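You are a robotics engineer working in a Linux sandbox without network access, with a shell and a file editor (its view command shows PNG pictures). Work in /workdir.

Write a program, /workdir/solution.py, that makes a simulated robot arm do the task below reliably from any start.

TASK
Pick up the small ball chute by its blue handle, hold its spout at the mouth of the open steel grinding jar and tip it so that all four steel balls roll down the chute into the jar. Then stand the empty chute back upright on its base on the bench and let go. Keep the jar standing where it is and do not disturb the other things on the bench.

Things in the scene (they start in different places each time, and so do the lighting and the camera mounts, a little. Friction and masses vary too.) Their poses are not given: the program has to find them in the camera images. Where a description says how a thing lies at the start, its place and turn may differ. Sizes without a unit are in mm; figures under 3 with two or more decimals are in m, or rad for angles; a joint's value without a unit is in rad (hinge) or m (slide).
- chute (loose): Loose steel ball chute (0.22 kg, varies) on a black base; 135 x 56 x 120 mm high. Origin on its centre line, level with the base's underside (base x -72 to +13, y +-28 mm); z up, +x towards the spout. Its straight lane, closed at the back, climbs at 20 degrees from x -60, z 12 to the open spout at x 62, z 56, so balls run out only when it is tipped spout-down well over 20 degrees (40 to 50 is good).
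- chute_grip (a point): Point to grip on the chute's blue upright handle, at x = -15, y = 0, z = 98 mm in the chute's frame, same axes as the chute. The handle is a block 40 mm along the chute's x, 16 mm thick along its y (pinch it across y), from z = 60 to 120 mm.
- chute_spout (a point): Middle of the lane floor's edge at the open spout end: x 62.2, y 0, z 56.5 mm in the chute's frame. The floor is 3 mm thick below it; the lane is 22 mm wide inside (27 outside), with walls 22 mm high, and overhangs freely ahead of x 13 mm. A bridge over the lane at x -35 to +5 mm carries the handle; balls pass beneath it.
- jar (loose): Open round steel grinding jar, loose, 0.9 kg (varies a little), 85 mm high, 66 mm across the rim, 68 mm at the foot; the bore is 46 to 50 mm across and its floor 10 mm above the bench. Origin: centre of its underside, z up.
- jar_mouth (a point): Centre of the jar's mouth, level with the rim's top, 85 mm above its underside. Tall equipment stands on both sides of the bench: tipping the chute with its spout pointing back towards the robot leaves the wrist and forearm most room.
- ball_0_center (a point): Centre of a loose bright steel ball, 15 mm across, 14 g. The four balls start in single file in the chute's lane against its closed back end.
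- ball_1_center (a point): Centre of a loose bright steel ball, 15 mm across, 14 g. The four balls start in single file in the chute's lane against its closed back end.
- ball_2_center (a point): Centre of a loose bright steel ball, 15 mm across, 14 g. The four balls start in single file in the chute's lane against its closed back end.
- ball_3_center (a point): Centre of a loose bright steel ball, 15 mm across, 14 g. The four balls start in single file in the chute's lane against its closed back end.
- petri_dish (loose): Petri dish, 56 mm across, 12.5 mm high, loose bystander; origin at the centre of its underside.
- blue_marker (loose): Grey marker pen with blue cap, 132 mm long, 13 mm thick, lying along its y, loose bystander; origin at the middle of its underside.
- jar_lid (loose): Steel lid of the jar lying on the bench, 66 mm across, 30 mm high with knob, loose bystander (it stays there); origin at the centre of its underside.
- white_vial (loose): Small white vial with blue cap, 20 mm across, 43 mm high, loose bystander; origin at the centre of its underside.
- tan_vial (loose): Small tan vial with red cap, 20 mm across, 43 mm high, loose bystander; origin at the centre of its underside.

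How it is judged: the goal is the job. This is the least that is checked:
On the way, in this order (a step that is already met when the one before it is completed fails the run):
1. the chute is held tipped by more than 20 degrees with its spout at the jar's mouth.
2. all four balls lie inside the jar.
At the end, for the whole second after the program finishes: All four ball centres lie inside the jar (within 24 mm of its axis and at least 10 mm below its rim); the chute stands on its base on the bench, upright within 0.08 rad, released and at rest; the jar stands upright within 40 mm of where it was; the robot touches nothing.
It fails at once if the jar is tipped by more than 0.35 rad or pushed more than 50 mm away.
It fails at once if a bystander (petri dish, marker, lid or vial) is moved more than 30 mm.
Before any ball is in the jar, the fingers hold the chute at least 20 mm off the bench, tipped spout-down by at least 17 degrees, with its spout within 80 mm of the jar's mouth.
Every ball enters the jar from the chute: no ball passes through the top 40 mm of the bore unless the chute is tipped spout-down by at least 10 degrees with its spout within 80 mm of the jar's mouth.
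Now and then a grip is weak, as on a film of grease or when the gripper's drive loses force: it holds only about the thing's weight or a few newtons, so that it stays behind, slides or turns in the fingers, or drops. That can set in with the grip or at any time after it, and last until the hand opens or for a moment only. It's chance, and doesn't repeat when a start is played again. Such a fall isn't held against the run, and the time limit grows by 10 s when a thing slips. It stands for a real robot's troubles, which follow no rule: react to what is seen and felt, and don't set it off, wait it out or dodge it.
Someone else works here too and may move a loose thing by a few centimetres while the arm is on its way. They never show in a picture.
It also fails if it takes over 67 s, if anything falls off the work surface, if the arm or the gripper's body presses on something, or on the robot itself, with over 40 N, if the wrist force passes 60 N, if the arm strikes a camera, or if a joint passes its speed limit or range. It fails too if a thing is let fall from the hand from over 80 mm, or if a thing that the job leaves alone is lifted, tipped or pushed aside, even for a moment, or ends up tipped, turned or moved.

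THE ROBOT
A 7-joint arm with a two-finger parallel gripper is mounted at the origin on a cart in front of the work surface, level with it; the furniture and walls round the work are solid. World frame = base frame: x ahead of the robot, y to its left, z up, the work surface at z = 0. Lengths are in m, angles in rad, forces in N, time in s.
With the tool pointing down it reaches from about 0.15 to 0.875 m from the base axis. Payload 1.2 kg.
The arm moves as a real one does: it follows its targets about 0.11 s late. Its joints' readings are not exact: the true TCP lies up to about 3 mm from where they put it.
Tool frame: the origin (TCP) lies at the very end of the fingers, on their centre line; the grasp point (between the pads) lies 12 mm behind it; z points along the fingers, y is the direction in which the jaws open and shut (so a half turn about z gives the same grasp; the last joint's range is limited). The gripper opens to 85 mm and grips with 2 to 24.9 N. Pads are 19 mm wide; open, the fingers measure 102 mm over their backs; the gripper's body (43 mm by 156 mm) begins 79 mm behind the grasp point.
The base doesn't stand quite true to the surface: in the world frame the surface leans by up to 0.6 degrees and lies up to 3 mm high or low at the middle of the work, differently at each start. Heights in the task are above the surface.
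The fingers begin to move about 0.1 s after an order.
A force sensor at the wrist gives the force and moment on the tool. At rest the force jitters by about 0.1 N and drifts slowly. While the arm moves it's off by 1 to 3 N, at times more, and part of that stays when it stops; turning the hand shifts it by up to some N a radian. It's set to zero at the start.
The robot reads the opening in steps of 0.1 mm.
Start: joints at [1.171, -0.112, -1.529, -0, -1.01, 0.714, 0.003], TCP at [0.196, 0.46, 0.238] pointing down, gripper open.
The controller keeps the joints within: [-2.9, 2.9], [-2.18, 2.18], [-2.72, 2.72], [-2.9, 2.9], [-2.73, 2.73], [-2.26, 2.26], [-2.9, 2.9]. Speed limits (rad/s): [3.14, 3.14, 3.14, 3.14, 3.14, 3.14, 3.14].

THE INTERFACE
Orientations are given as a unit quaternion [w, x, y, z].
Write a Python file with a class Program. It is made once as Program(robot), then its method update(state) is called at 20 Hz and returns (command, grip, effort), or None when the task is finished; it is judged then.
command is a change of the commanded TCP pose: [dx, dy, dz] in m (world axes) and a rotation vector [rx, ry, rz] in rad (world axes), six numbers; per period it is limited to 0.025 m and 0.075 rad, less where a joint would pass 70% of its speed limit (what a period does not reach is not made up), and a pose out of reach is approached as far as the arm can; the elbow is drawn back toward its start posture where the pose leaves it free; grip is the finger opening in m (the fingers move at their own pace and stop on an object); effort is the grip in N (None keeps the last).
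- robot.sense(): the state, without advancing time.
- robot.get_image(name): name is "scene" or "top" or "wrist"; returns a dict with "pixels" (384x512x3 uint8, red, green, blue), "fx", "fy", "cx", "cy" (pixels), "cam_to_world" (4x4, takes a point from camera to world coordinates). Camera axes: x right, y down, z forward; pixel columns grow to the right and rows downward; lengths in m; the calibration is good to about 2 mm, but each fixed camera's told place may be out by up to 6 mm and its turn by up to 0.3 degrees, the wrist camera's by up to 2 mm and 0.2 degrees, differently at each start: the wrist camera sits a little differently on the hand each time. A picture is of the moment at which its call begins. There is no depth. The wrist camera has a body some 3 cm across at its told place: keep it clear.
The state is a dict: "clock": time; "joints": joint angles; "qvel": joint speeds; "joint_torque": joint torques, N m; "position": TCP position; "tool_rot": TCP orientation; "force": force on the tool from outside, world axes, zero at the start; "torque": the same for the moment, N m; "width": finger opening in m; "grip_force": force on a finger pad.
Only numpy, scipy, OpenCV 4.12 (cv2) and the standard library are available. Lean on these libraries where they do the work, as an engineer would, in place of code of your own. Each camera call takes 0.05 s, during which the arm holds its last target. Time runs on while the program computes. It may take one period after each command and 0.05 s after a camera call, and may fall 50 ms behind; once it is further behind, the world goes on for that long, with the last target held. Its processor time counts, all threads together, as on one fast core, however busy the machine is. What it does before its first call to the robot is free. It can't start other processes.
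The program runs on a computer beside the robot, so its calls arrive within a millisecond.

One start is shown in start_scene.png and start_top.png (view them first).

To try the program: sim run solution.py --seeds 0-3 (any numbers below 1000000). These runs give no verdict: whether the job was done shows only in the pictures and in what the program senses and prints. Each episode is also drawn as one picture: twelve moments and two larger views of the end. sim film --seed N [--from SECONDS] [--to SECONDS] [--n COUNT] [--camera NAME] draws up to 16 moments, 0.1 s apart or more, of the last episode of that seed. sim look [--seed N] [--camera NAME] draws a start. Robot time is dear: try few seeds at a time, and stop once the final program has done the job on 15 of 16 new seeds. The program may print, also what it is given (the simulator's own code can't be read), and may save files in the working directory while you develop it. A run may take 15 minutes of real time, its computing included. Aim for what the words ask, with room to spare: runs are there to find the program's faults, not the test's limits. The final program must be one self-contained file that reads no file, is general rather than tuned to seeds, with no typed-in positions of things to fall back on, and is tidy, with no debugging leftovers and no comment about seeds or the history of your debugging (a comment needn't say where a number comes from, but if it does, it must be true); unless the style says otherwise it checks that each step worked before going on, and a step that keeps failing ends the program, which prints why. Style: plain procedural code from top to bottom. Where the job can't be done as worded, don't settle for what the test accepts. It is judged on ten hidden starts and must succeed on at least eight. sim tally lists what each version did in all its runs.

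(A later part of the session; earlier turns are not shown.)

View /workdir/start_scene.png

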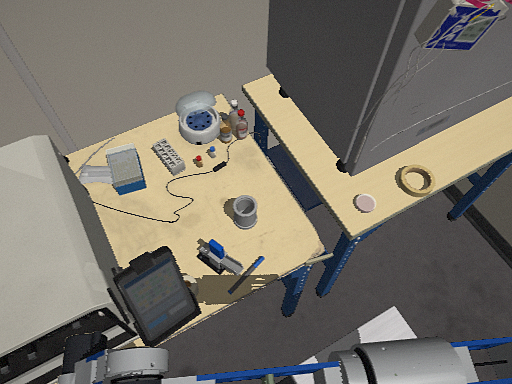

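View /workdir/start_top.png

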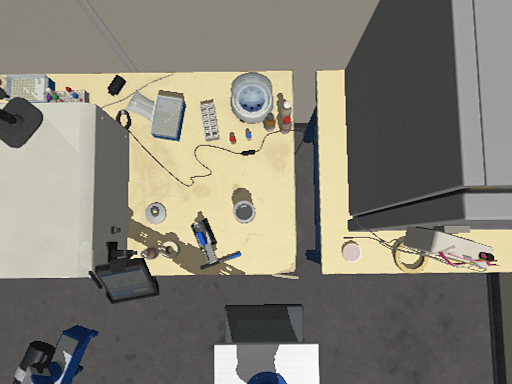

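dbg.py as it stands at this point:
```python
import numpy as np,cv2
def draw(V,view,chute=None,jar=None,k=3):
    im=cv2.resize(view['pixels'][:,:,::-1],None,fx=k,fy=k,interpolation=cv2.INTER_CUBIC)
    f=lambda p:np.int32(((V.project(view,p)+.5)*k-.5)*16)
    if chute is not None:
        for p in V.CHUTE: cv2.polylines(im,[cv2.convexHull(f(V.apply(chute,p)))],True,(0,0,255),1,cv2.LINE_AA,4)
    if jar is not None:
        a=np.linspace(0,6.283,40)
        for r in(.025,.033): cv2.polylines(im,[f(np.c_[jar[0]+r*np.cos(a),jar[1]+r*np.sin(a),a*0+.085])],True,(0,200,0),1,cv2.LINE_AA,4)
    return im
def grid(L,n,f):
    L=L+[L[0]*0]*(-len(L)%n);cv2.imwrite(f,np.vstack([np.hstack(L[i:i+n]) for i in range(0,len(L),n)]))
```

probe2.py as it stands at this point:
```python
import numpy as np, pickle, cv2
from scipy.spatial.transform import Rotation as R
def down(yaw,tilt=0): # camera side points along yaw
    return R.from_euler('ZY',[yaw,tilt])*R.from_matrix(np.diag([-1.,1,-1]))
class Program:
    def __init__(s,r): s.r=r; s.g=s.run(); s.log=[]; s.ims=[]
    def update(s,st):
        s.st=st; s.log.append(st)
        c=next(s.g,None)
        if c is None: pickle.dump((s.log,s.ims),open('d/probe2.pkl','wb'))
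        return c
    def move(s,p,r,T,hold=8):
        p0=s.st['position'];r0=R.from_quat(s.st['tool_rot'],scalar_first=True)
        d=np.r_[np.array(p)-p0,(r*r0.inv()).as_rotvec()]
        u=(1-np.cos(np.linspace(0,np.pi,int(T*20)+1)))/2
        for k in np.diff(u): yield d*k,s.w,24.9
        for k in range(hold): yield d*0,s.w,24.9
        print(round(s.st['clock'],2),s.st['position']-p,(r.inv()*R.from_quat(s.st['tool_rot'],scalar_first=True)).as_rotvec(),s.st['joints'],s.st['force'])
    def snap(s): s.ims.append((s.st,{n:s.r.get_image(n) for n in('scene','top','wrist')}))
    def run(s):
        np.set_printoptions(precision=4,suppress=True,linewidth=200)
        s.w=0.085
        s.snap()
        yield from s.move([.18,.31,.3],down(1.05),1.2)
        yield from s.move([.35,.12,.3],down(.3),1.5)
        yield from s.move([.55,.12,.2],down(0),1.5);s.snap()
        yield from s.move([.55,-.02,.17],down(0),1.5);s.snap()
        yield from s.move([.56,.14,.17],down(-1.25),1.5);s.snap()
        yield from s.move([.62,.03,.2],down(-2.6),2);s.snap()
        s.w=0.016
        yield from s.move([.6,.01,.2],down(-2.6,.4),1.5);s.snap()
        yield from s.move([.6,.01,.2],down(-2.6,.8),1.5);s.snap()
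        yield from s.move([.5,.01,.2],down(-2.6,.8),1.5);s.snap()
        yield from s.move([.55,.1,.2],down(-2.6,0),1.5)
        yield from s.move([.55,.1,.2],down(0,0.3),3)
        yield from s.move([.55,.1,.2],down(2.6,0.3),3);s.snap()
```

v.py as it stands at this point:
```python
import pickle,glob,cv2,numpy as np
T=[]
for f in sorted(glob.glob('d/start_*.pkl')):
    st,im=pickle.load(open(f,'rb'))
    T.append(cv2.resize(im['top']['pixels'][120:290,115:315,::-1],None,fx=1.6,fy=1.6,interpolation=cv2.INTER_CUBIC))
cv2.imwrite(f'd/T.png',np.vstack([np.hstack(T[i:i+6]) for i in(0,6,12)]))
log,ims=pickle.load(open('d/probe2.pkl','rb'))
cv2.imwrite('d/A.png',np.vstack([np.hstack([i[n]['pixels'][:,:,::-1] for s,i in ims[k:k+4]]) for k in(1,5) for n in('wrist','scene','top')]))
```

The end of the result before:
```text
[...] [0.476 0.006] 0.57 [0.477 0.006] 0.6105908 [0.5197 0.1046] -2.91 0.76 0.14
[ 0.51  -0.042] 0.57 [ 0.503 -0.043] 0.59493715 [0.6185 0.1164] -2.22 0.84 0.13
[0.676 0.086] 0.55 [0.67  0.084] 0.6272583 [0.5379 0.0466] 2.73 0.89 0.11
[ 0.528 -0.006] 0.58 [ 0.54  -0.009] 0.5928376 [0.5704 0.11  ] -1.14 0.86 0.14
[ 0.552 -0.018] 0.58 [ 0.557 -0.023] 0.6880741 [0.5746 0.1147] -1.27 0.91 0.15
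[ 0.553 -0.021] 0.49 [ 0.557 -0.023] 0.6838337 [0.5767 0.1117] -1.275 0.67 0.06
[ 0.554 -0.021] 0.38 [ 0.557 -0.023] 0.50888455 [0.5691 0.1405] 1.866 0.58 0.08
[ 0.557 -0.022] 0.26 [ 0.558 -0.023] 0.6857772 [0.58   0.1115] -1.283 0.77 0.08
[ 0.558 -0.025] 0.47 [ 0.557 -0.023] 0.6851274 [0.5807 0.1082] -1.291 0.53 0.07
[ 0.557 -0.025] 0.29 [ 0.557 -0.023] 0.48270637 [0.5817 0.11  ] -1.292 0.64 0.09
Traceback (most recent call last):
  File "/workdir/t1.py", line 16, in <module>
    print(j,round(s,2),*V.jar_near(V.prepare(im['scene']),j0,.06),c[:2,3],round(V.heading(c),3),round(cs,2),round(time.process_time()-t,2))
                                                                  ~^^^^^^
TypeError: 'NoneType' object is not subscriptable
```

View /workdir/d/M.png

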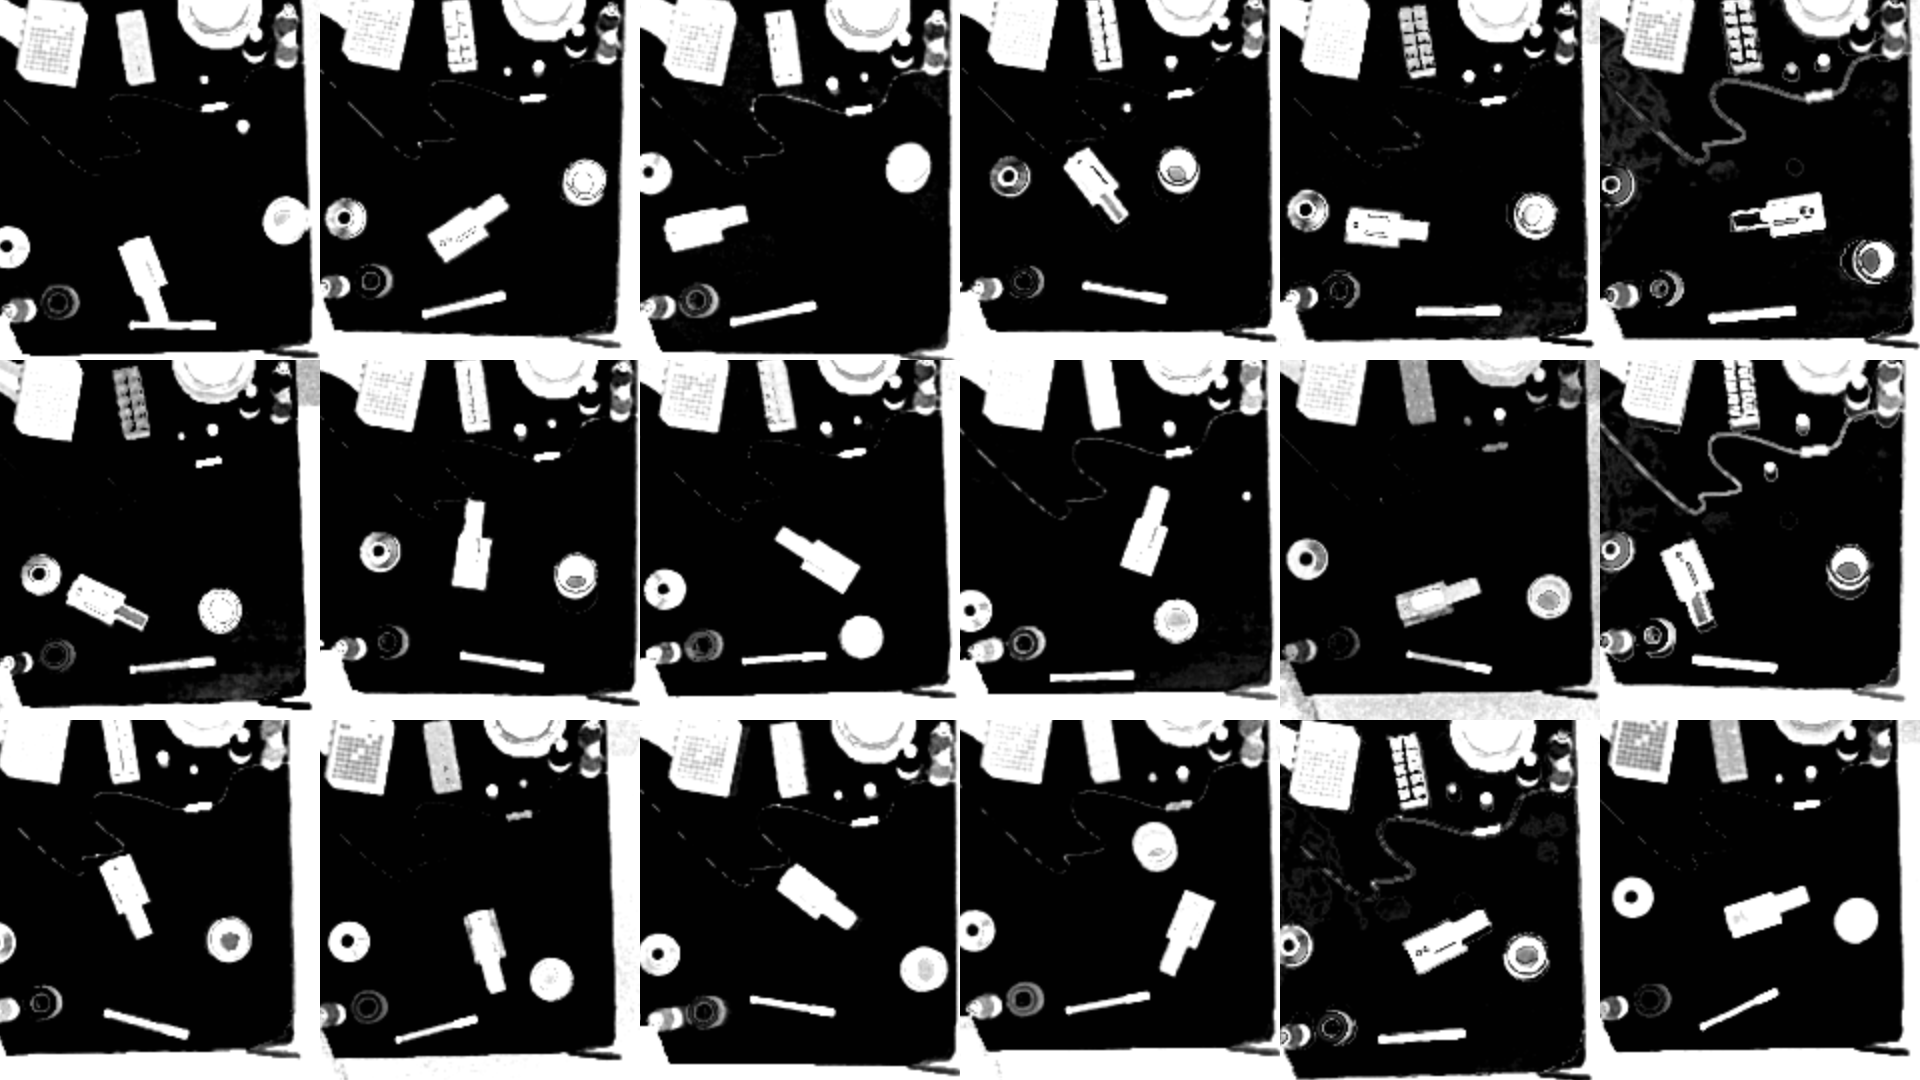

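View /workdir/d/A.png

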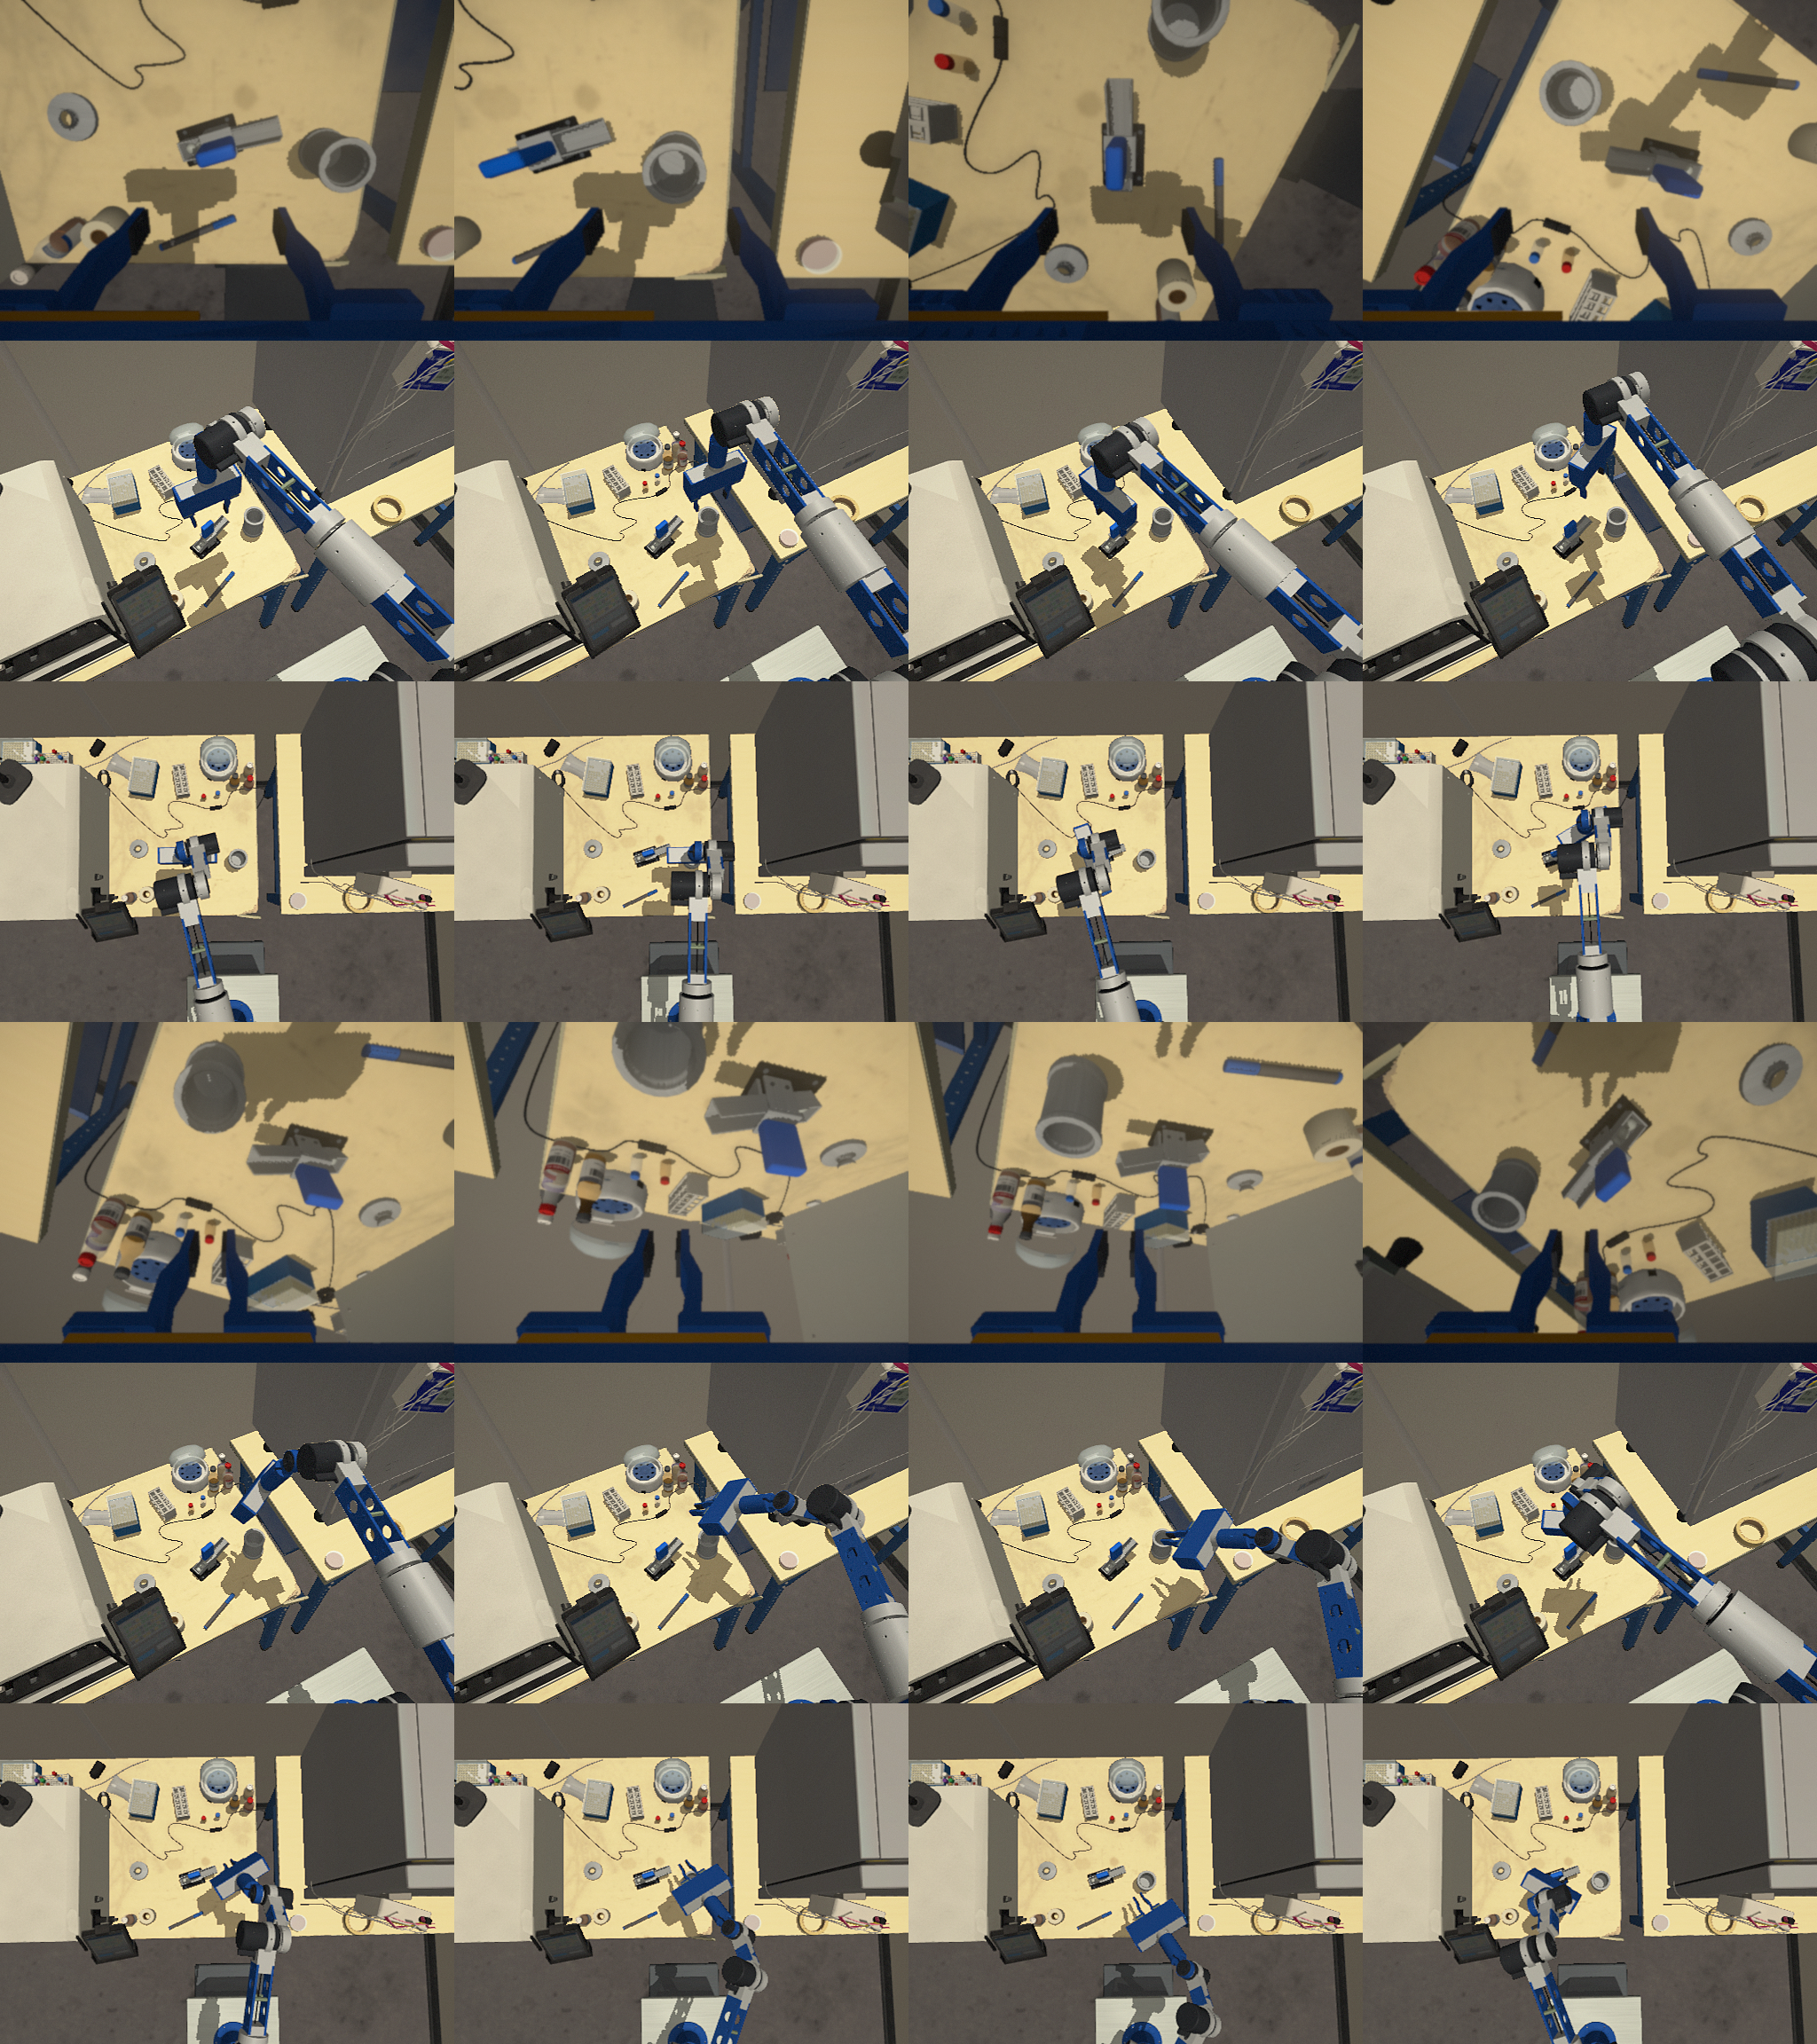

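```bash
cd /workdir; sed -i 's/ims\[1:7\]/ims[1:5]/' t1.py; OMP_NUM_THREADS=1 python3 t1.py | tail -3; cp d/A.png d/B.png; python3 - <<'E'
p=open('probe2.py').read()
p=p[:p.index('    def run(s)')].replace('probe2.pkl','probe3.pkl')+'''
    def run(s):
        np.set_printoptions(precision=4,suppress=True,linewidth=200)
        s.w=0.05
        vs=[prepare(s.r.get_image(n)) for n in('top','scene')]
        j,_=find_jar(vs);c,_=find_chute(vs[0],BENCH_CENTRE,BENCH_HALF)
        W=lambda:prepare(s.r.get_image('wrist'),hand_pose(s.st),s.st['width'])
        def go(T,t,h=8): yield from s.move(T[:3,3],R.from_matrix(T[:3,:3]),t,h)
        yield from s.move([.18,.31,.3],down(1.05),1.2)
        yield from s.move([.35,.12,.3],down(.3),1.5)
        yield from s.move([j[0]-.07,j[1],.15],down(0),1.5);s.snap()
        j,sc=jar_near(W(),j,.05);print(j,sc)
        G=pose([-.015,0,.072],roll=np.pi)
        yield from go(pose([0,0,.075])@c@G,2.5);s.snap()
        c,sc=fit_standing(W(),c);print(c[:3,3],heading(c),sc)
        yield from go(c@G,1.2);s.snap()
        s.w=0
        for k in range(20):
            yield np.zeros(6),0,24.9
            print(s.st['width'],s.st['grip_force'],s.st['force'])
        s.snap()
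        yield from go(pose([0,0,.1])@c@G,1.2);s.snap()
        P=lambda b,h,t:pose([*j,.085+h],-2.9)@pose([-b,0,0],pitch=t)@pose(-SPOUT)@G
        yield from go(P(.06,.07,0),2.5)
        yield from go(P(.06,.015,0),1);s.snap()
        yield from go(P(.012,.012,.25),1);s.snap()
        yield from go(P(.012,.010,.5),2);s.snap()
        yield from go(P(.010,.005,.78),1.5);s.snap()
        yield from go(P(.012,.015,.25),1.5);s.snap()
        yield from go(P(.06,.015,0),1);s.snap()
        yield from go(P(.06,-.0275,0),1.5);s.snap()
        s.w=.05
        yield from go(P(.06,-.0275,0),.5)
        yield from go(P(.06,.06,0),1.);s.snap()
        yield from s.move([j[0]-.08,j[1]-.01,.14],down(0),1.5);s.snap()
'''
open('probe3.py','w').write(open('vis.py').read()+p)
E
sim run probe3.py --seeds 1; cat > v.py <<'E'
import pickle
from dbg import *
log,ims=pickle.load(open('d/probe3.pkl','rb'))
grid([i['wrist']['pixels'][:,70:450,::-1] for s,i in ims]+[cv2.resize(ims[k][1]['scene']['pixels'][120:248,220:347,::-1],(380,384),interpolation=cv2.INTER_CUBIC) for k in(0,5,6,7,8,11)],5,'d/A.png')
E
python3 v.py
```

```text
-0.28519592 (np.float64(50.063440658532706), np.float64(50.273625500893246))
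-0.27828446 (np.float64(50.11818731597531), np.float64(50.25983573662592))
-0.11975479 (np.float64(50.050814055033804), np.float64(50.300269138552565))
seed 1: ran (35.56 s, 0.06 s of it while the program computed)
  peaks (forces smoothed over 0.04 s; joint_speed as a share of its limit): {'wrist_N': 4.32, 'joint_speed': 0.32}
  printed:
    1.76 [0.0016 0.0007 0.0022] [ 0.0002 -0.006   0.0019] [ 1.0464 -0.454  -1.6562 -0.0002 -1.1887  0.7447 -0.0017] [-0.0577 -0.1535 -0.0697]
    3.66 [ 0.0003 -0.0005 -0.    ] [ 0.     -0.0007  0.0029] [ 0.333  -0.4242 -1.6416 -0.     -1.1783  0.7453  0.0359] [-1.8602 -0.0761 -0.3341]
    5.56 [0.     0.0004 0.    ] [-0.0001 -0.0006 -0.0019] [-0.0335 -0.1361 -1.7218  0.0001 -0.9747  0.5806 -0.0353] [-2.5107 -0.0372  0.1741]
    [ 0.554 -0.021] 0.46614128
    8.66 [-0.0002  0.0009  0.0001] [-0.0003  0.     -0.0025] [ 0.2266  0.123  -1.4828 -0.0001 -0.8813  0.6548 -1.6458] [ 0.8304  1.6244 -0.0081]
    [0.5762 0.1072 0.    ] -1.272625060190431 0.7320998907089233
    10.46 [ 0.0004 -0.0007  0.0001] [0.0008 0.0003 0.0022] [ 0.2109  0.1704 -1.5788 -0.0002 -0.8322  0.5594 -1.6559] [1.4304 1.5739 0.1508]
    0.050046 0.0 [1.3803 1.6723 0.1801]
    0.050046 0.0 [1.4848 1.612  0.1059]
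    0.047196 0.0 [1.3324 1.5922 0.025 ]
    0.041952 0.0 [1.3497 1.5636 0.0928]
    0.035910000000000004 0.0 [1.5437 1.6951 0.1828]
    0.029526 0.0 [1.5728 1.671  0.1609]
    0.023142000000000003 0.0 [1.4772 1.744  0.1601]
    0.016644000000000003 0.1011667912825942 [ 1.1726  1.3958 -0.0185]
    0.015846000000000002 24.801978170871735 [1.1263 1.8374 1.5932]
    0.015846000000000002 24.79964107275009 [1.3087 1.8719 0.8828]
    0.015846000000000002 24.802908897399902 [1.5946 1.75   1.1385]
    0.015846000000000002 24.802065789699554 [1.7683 1.7127 1.5031]
    0.015846000000000002 24.799407720565796 [2.0199 1.7516 1.2512]
    0.015846000000000002 24.79635089635849 [2.1401 1.7163 0.9437]
    0.015846000000000002 24.795338809490204 [2.452  1.7558 0.7912]
    0.015846000000000002 24.795689284801483 [2.2585 1.647  0.8039]
    0.015846000000000002 24.796527922153473 [2.1429 1.6864 1.1106]
    0.015846000000000002 24.796522557735443 [2.3176 1.5018 0.9737]
    0.015846000000000002 24.7963947057724 [2.1998 1.6762 1.0904]
    0.015846000000000002 24.796500205993652 [2.0457 1.793  1.0324]
    13.36 [-0.0007 -0.0001 -0.0002] [-0.0022 -0.0002 -0.003 ] [ 0.2121  0.113  -1.4453  0.     -0.8994  0.686  -1.6599] [ 1.2258  1.4879 -2.2007]
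    16.41 [ 0.0002 -0.0005  0.0003] [0.0005 0.     0.0024] [ 0.019   0.3713 -1.1626 -0.0005 -0.8079  0.7996 -0.2203] [-2.198  -0.4651 -2.302 ]
    17.81 [0.0002 0.0005 0.    ] [ 0.0005 -0.0005 -0.0024] [ 0.0204  0.3933 -1.2399 -0.0004 -0.7812  0.7266 -0.2236] [-2.0485  0.0058 -2.2248]
    19.36 [-0.0004  0.0021 -0.0004] [-0.0031  0.0011 -0.0023] [-0.0416  0.0587 -1.6139  0.0762 -0.7828  0.4485 -0.3026] [-2.1172 -0.3452 -2.9288]
    21.91 [ 0.0004 -0.0025  0.0004] [ 0.0033 -0.001   0.0026] [-0.116  -0.1553 -1.8534  0.2003 -0.7359  0.242  -0.4268] [-2.7383 -0.3694 -2.605 ]
    23.96 [ 0.     -0.0002  0.    ] [ 0.0005 -0.      0.    ] [-0.2447 -0.3811 -2.1387  0.5127 -0.6739  0.0591 -0.7556] [-2.6299 -0.482  -3.4717]
    26.01 [-0.0001  0.001  -0.    ] [-0.0027 -0.0005  0.002 ] [-0.0435  0.0554 -1.6117  0.0767 -0.7802  0.4552 -0.3   ] [-2.3225 -0.4134 -2.1558]
    27.56 [-0.0003  0.0003  0.    ] [ 0.0014  0.0018 -0.0031] [ 0.0209  0.3939 -1.2391 -0.0018 -0.7828  0.7273 -0.2237] [-1.9144 -0.2886 -2.0279]
    29.61 [ 0.0015 -0.0036  0.0004] [ 0.0049 -0.0031  0.0049] [ 0.0165  0.4194 -1.2881 -0.0041 -0.7587  0.6712 -0.2196] [-1.9218 -3.051  -1.0114]
    30.66 [-0.0015  0.0017 -0.0005] [-0.0051  0.003  -0.0028] [ 0.0194  0.4199 -1.2884  0.0044 -0.763   0.6743 -0.2256] [-2.0081 -0.0408 -0.0184]
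    32.06 [-0.0001  0.0013 -0.0001] [ 0.0004  0.0003 -0.0016] [ 0.0215  0.3748 -1.1771 -0.0004 -0.8078  0.7822 -0.2216] [-2.1465 -0.1031 -0.0832]
    34.11 [ 0.0006 -0.0003  0.0003] [ 0.0006 -0.0015  0.0011] [-0.0622 -0.1485 -1.7508 -0.0005 -0.9789  0.5589 -0.061 ] [-2.5478 -0.0174 -0.065 ]
seed 1 drawn, picture: /workdir/pics/film_20_1.png
1 run
```

View /workdir/d/A.png

```bash
cd /workdir; cat > t2.py <<'E'
import pickle,vis as V
from dbg import *
np.set_printoptions(precision=4,suppress=True)
log,ims=pickle.load(open('d/probe3.pkl','rb'));L=[]
G=V.pose([-.015,0,.072],roll=np.pi)
for k in(1,2,4,8):
    st,im=ims[k];v=V.prepare(im['wrist'],V.hand_pose(st),st['width'])
    c=V.pose([.5762,.1072,0],-1.2726) if k<3 else V.hand_pose(st)@np.linalg.inv(G)
    v['pixels']=np.uint8(v['pixels']+(1-v['seen'][...,None])*30);L.append(draw(V,v,c,None,3)[250:1050,520:980])
log,ims=pickle.load(open('d/probe2.pkl','rb'))
for k in(2,3,5,6):
    st,im=ims[k];v=V.prepare(im['wrist'],V.hand_pose(st),st['width']);c,s=V.fit_standing(v,V.pose([.578,.11,0],-1.2726));print(c[:3,3],s)
    u=int(V.project(v,V.apply(c,[0,0,.06]))[0]*3);u=max(u,230);L.append(draw(V,v,c,[.556,-.022],3)[0:800,u-230:u+230])
grid(L,4,'d/B.png')
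E
python3 t2.py
```

View /workdir/d/B.png

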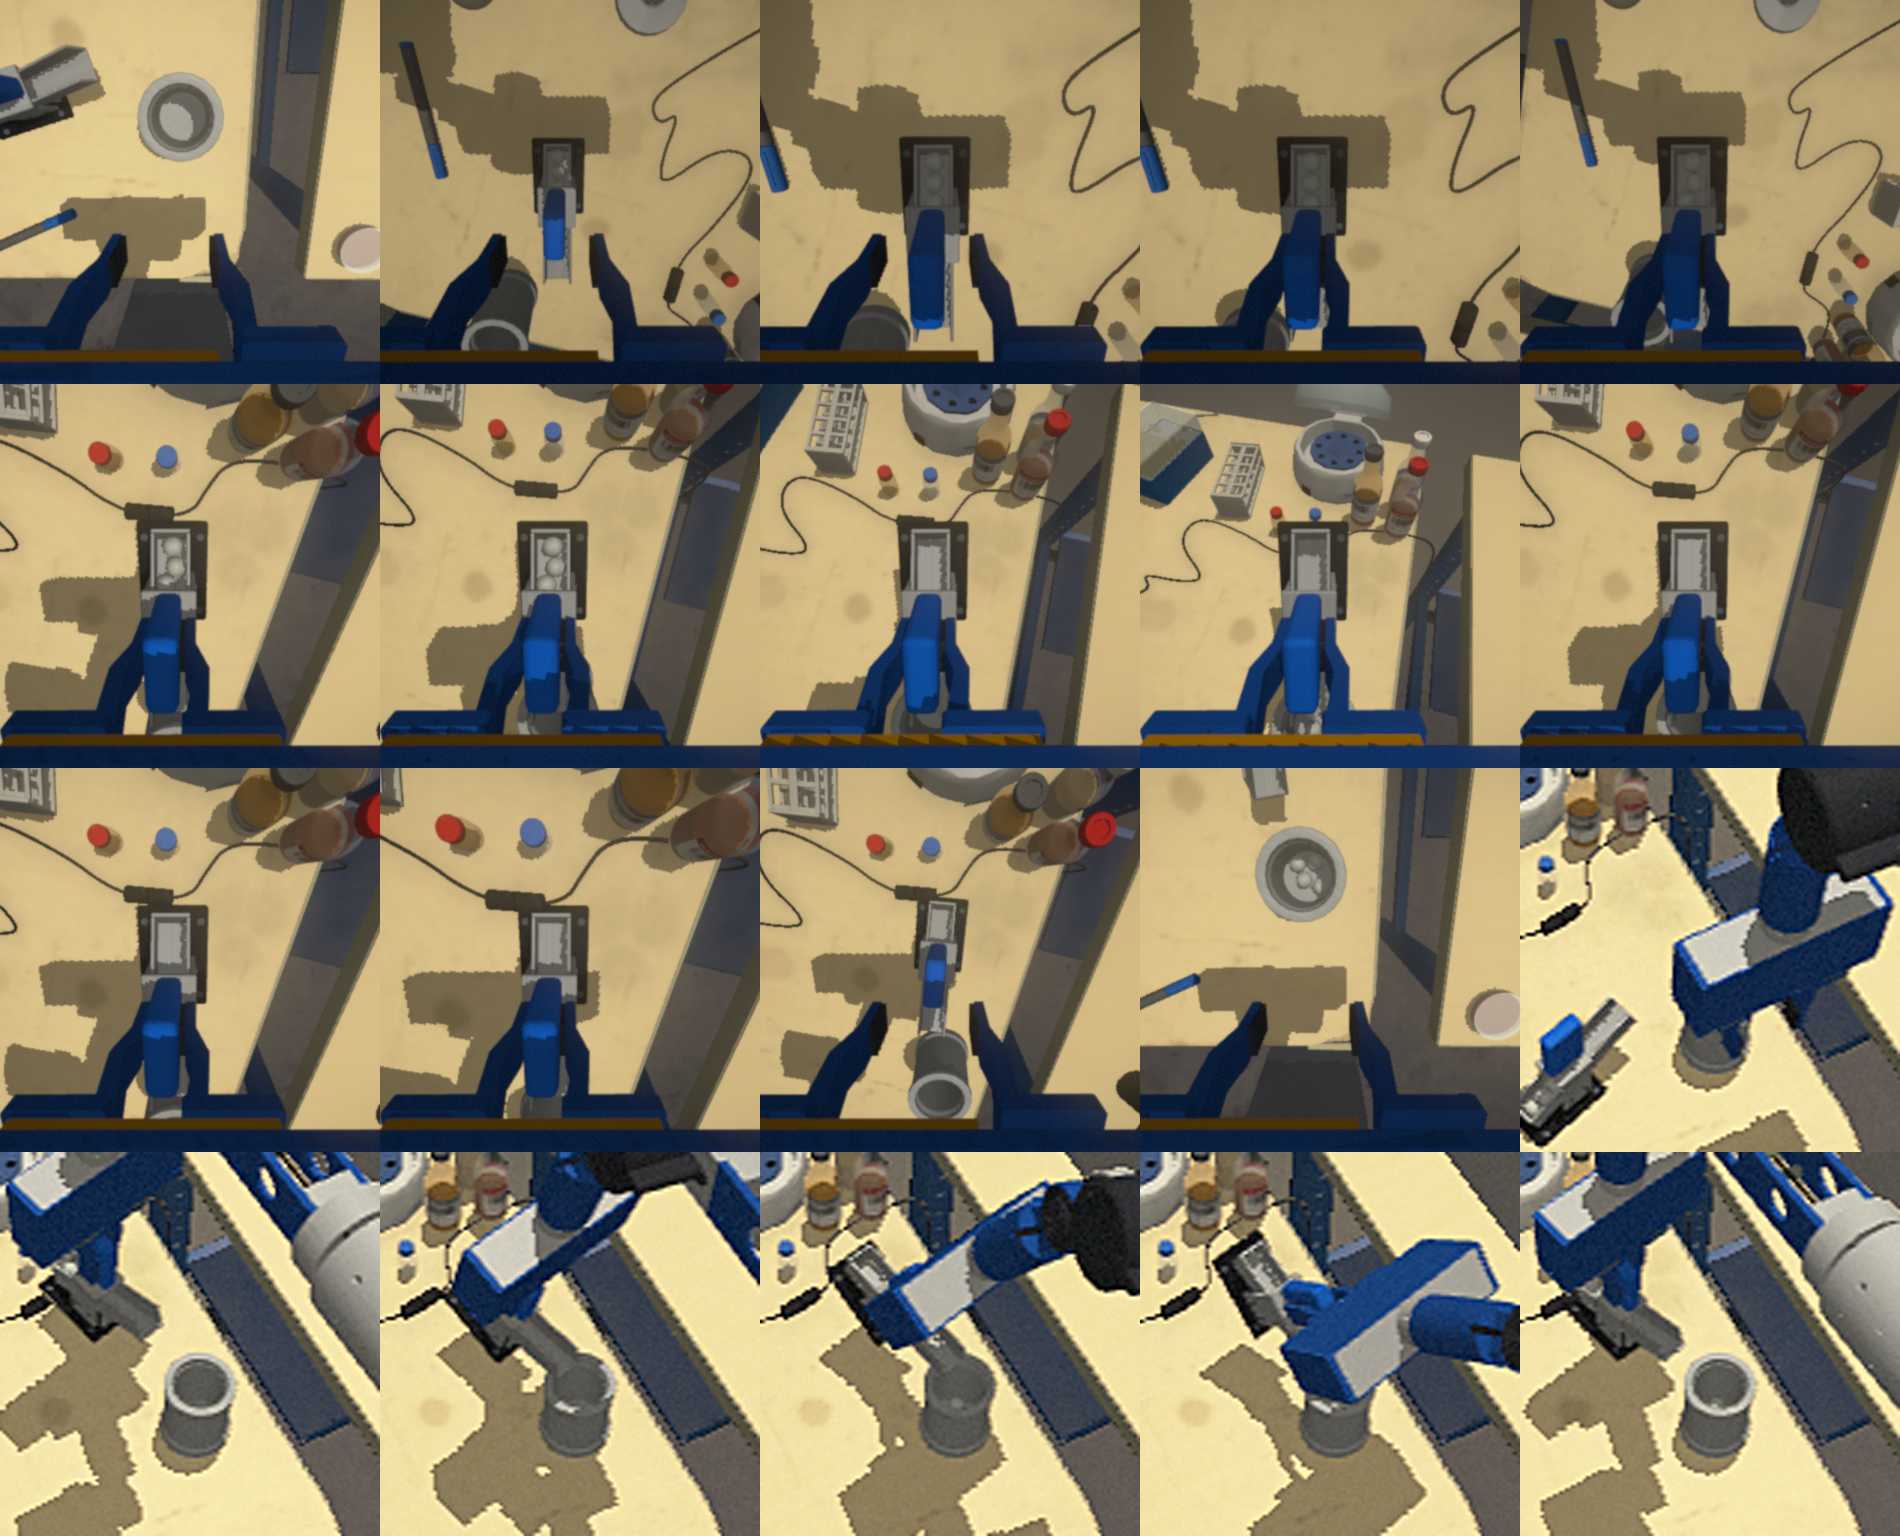

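```text
[0.5775 0.1125 0.    ] 0.8104179501533508
[0.58   0.1116 0.    ] 0.769389271736145
[0.5817 0.1099 0.    ] 0.6399649381637573
[0.5832 0.112  0.    ] 0.7164192795753479
```

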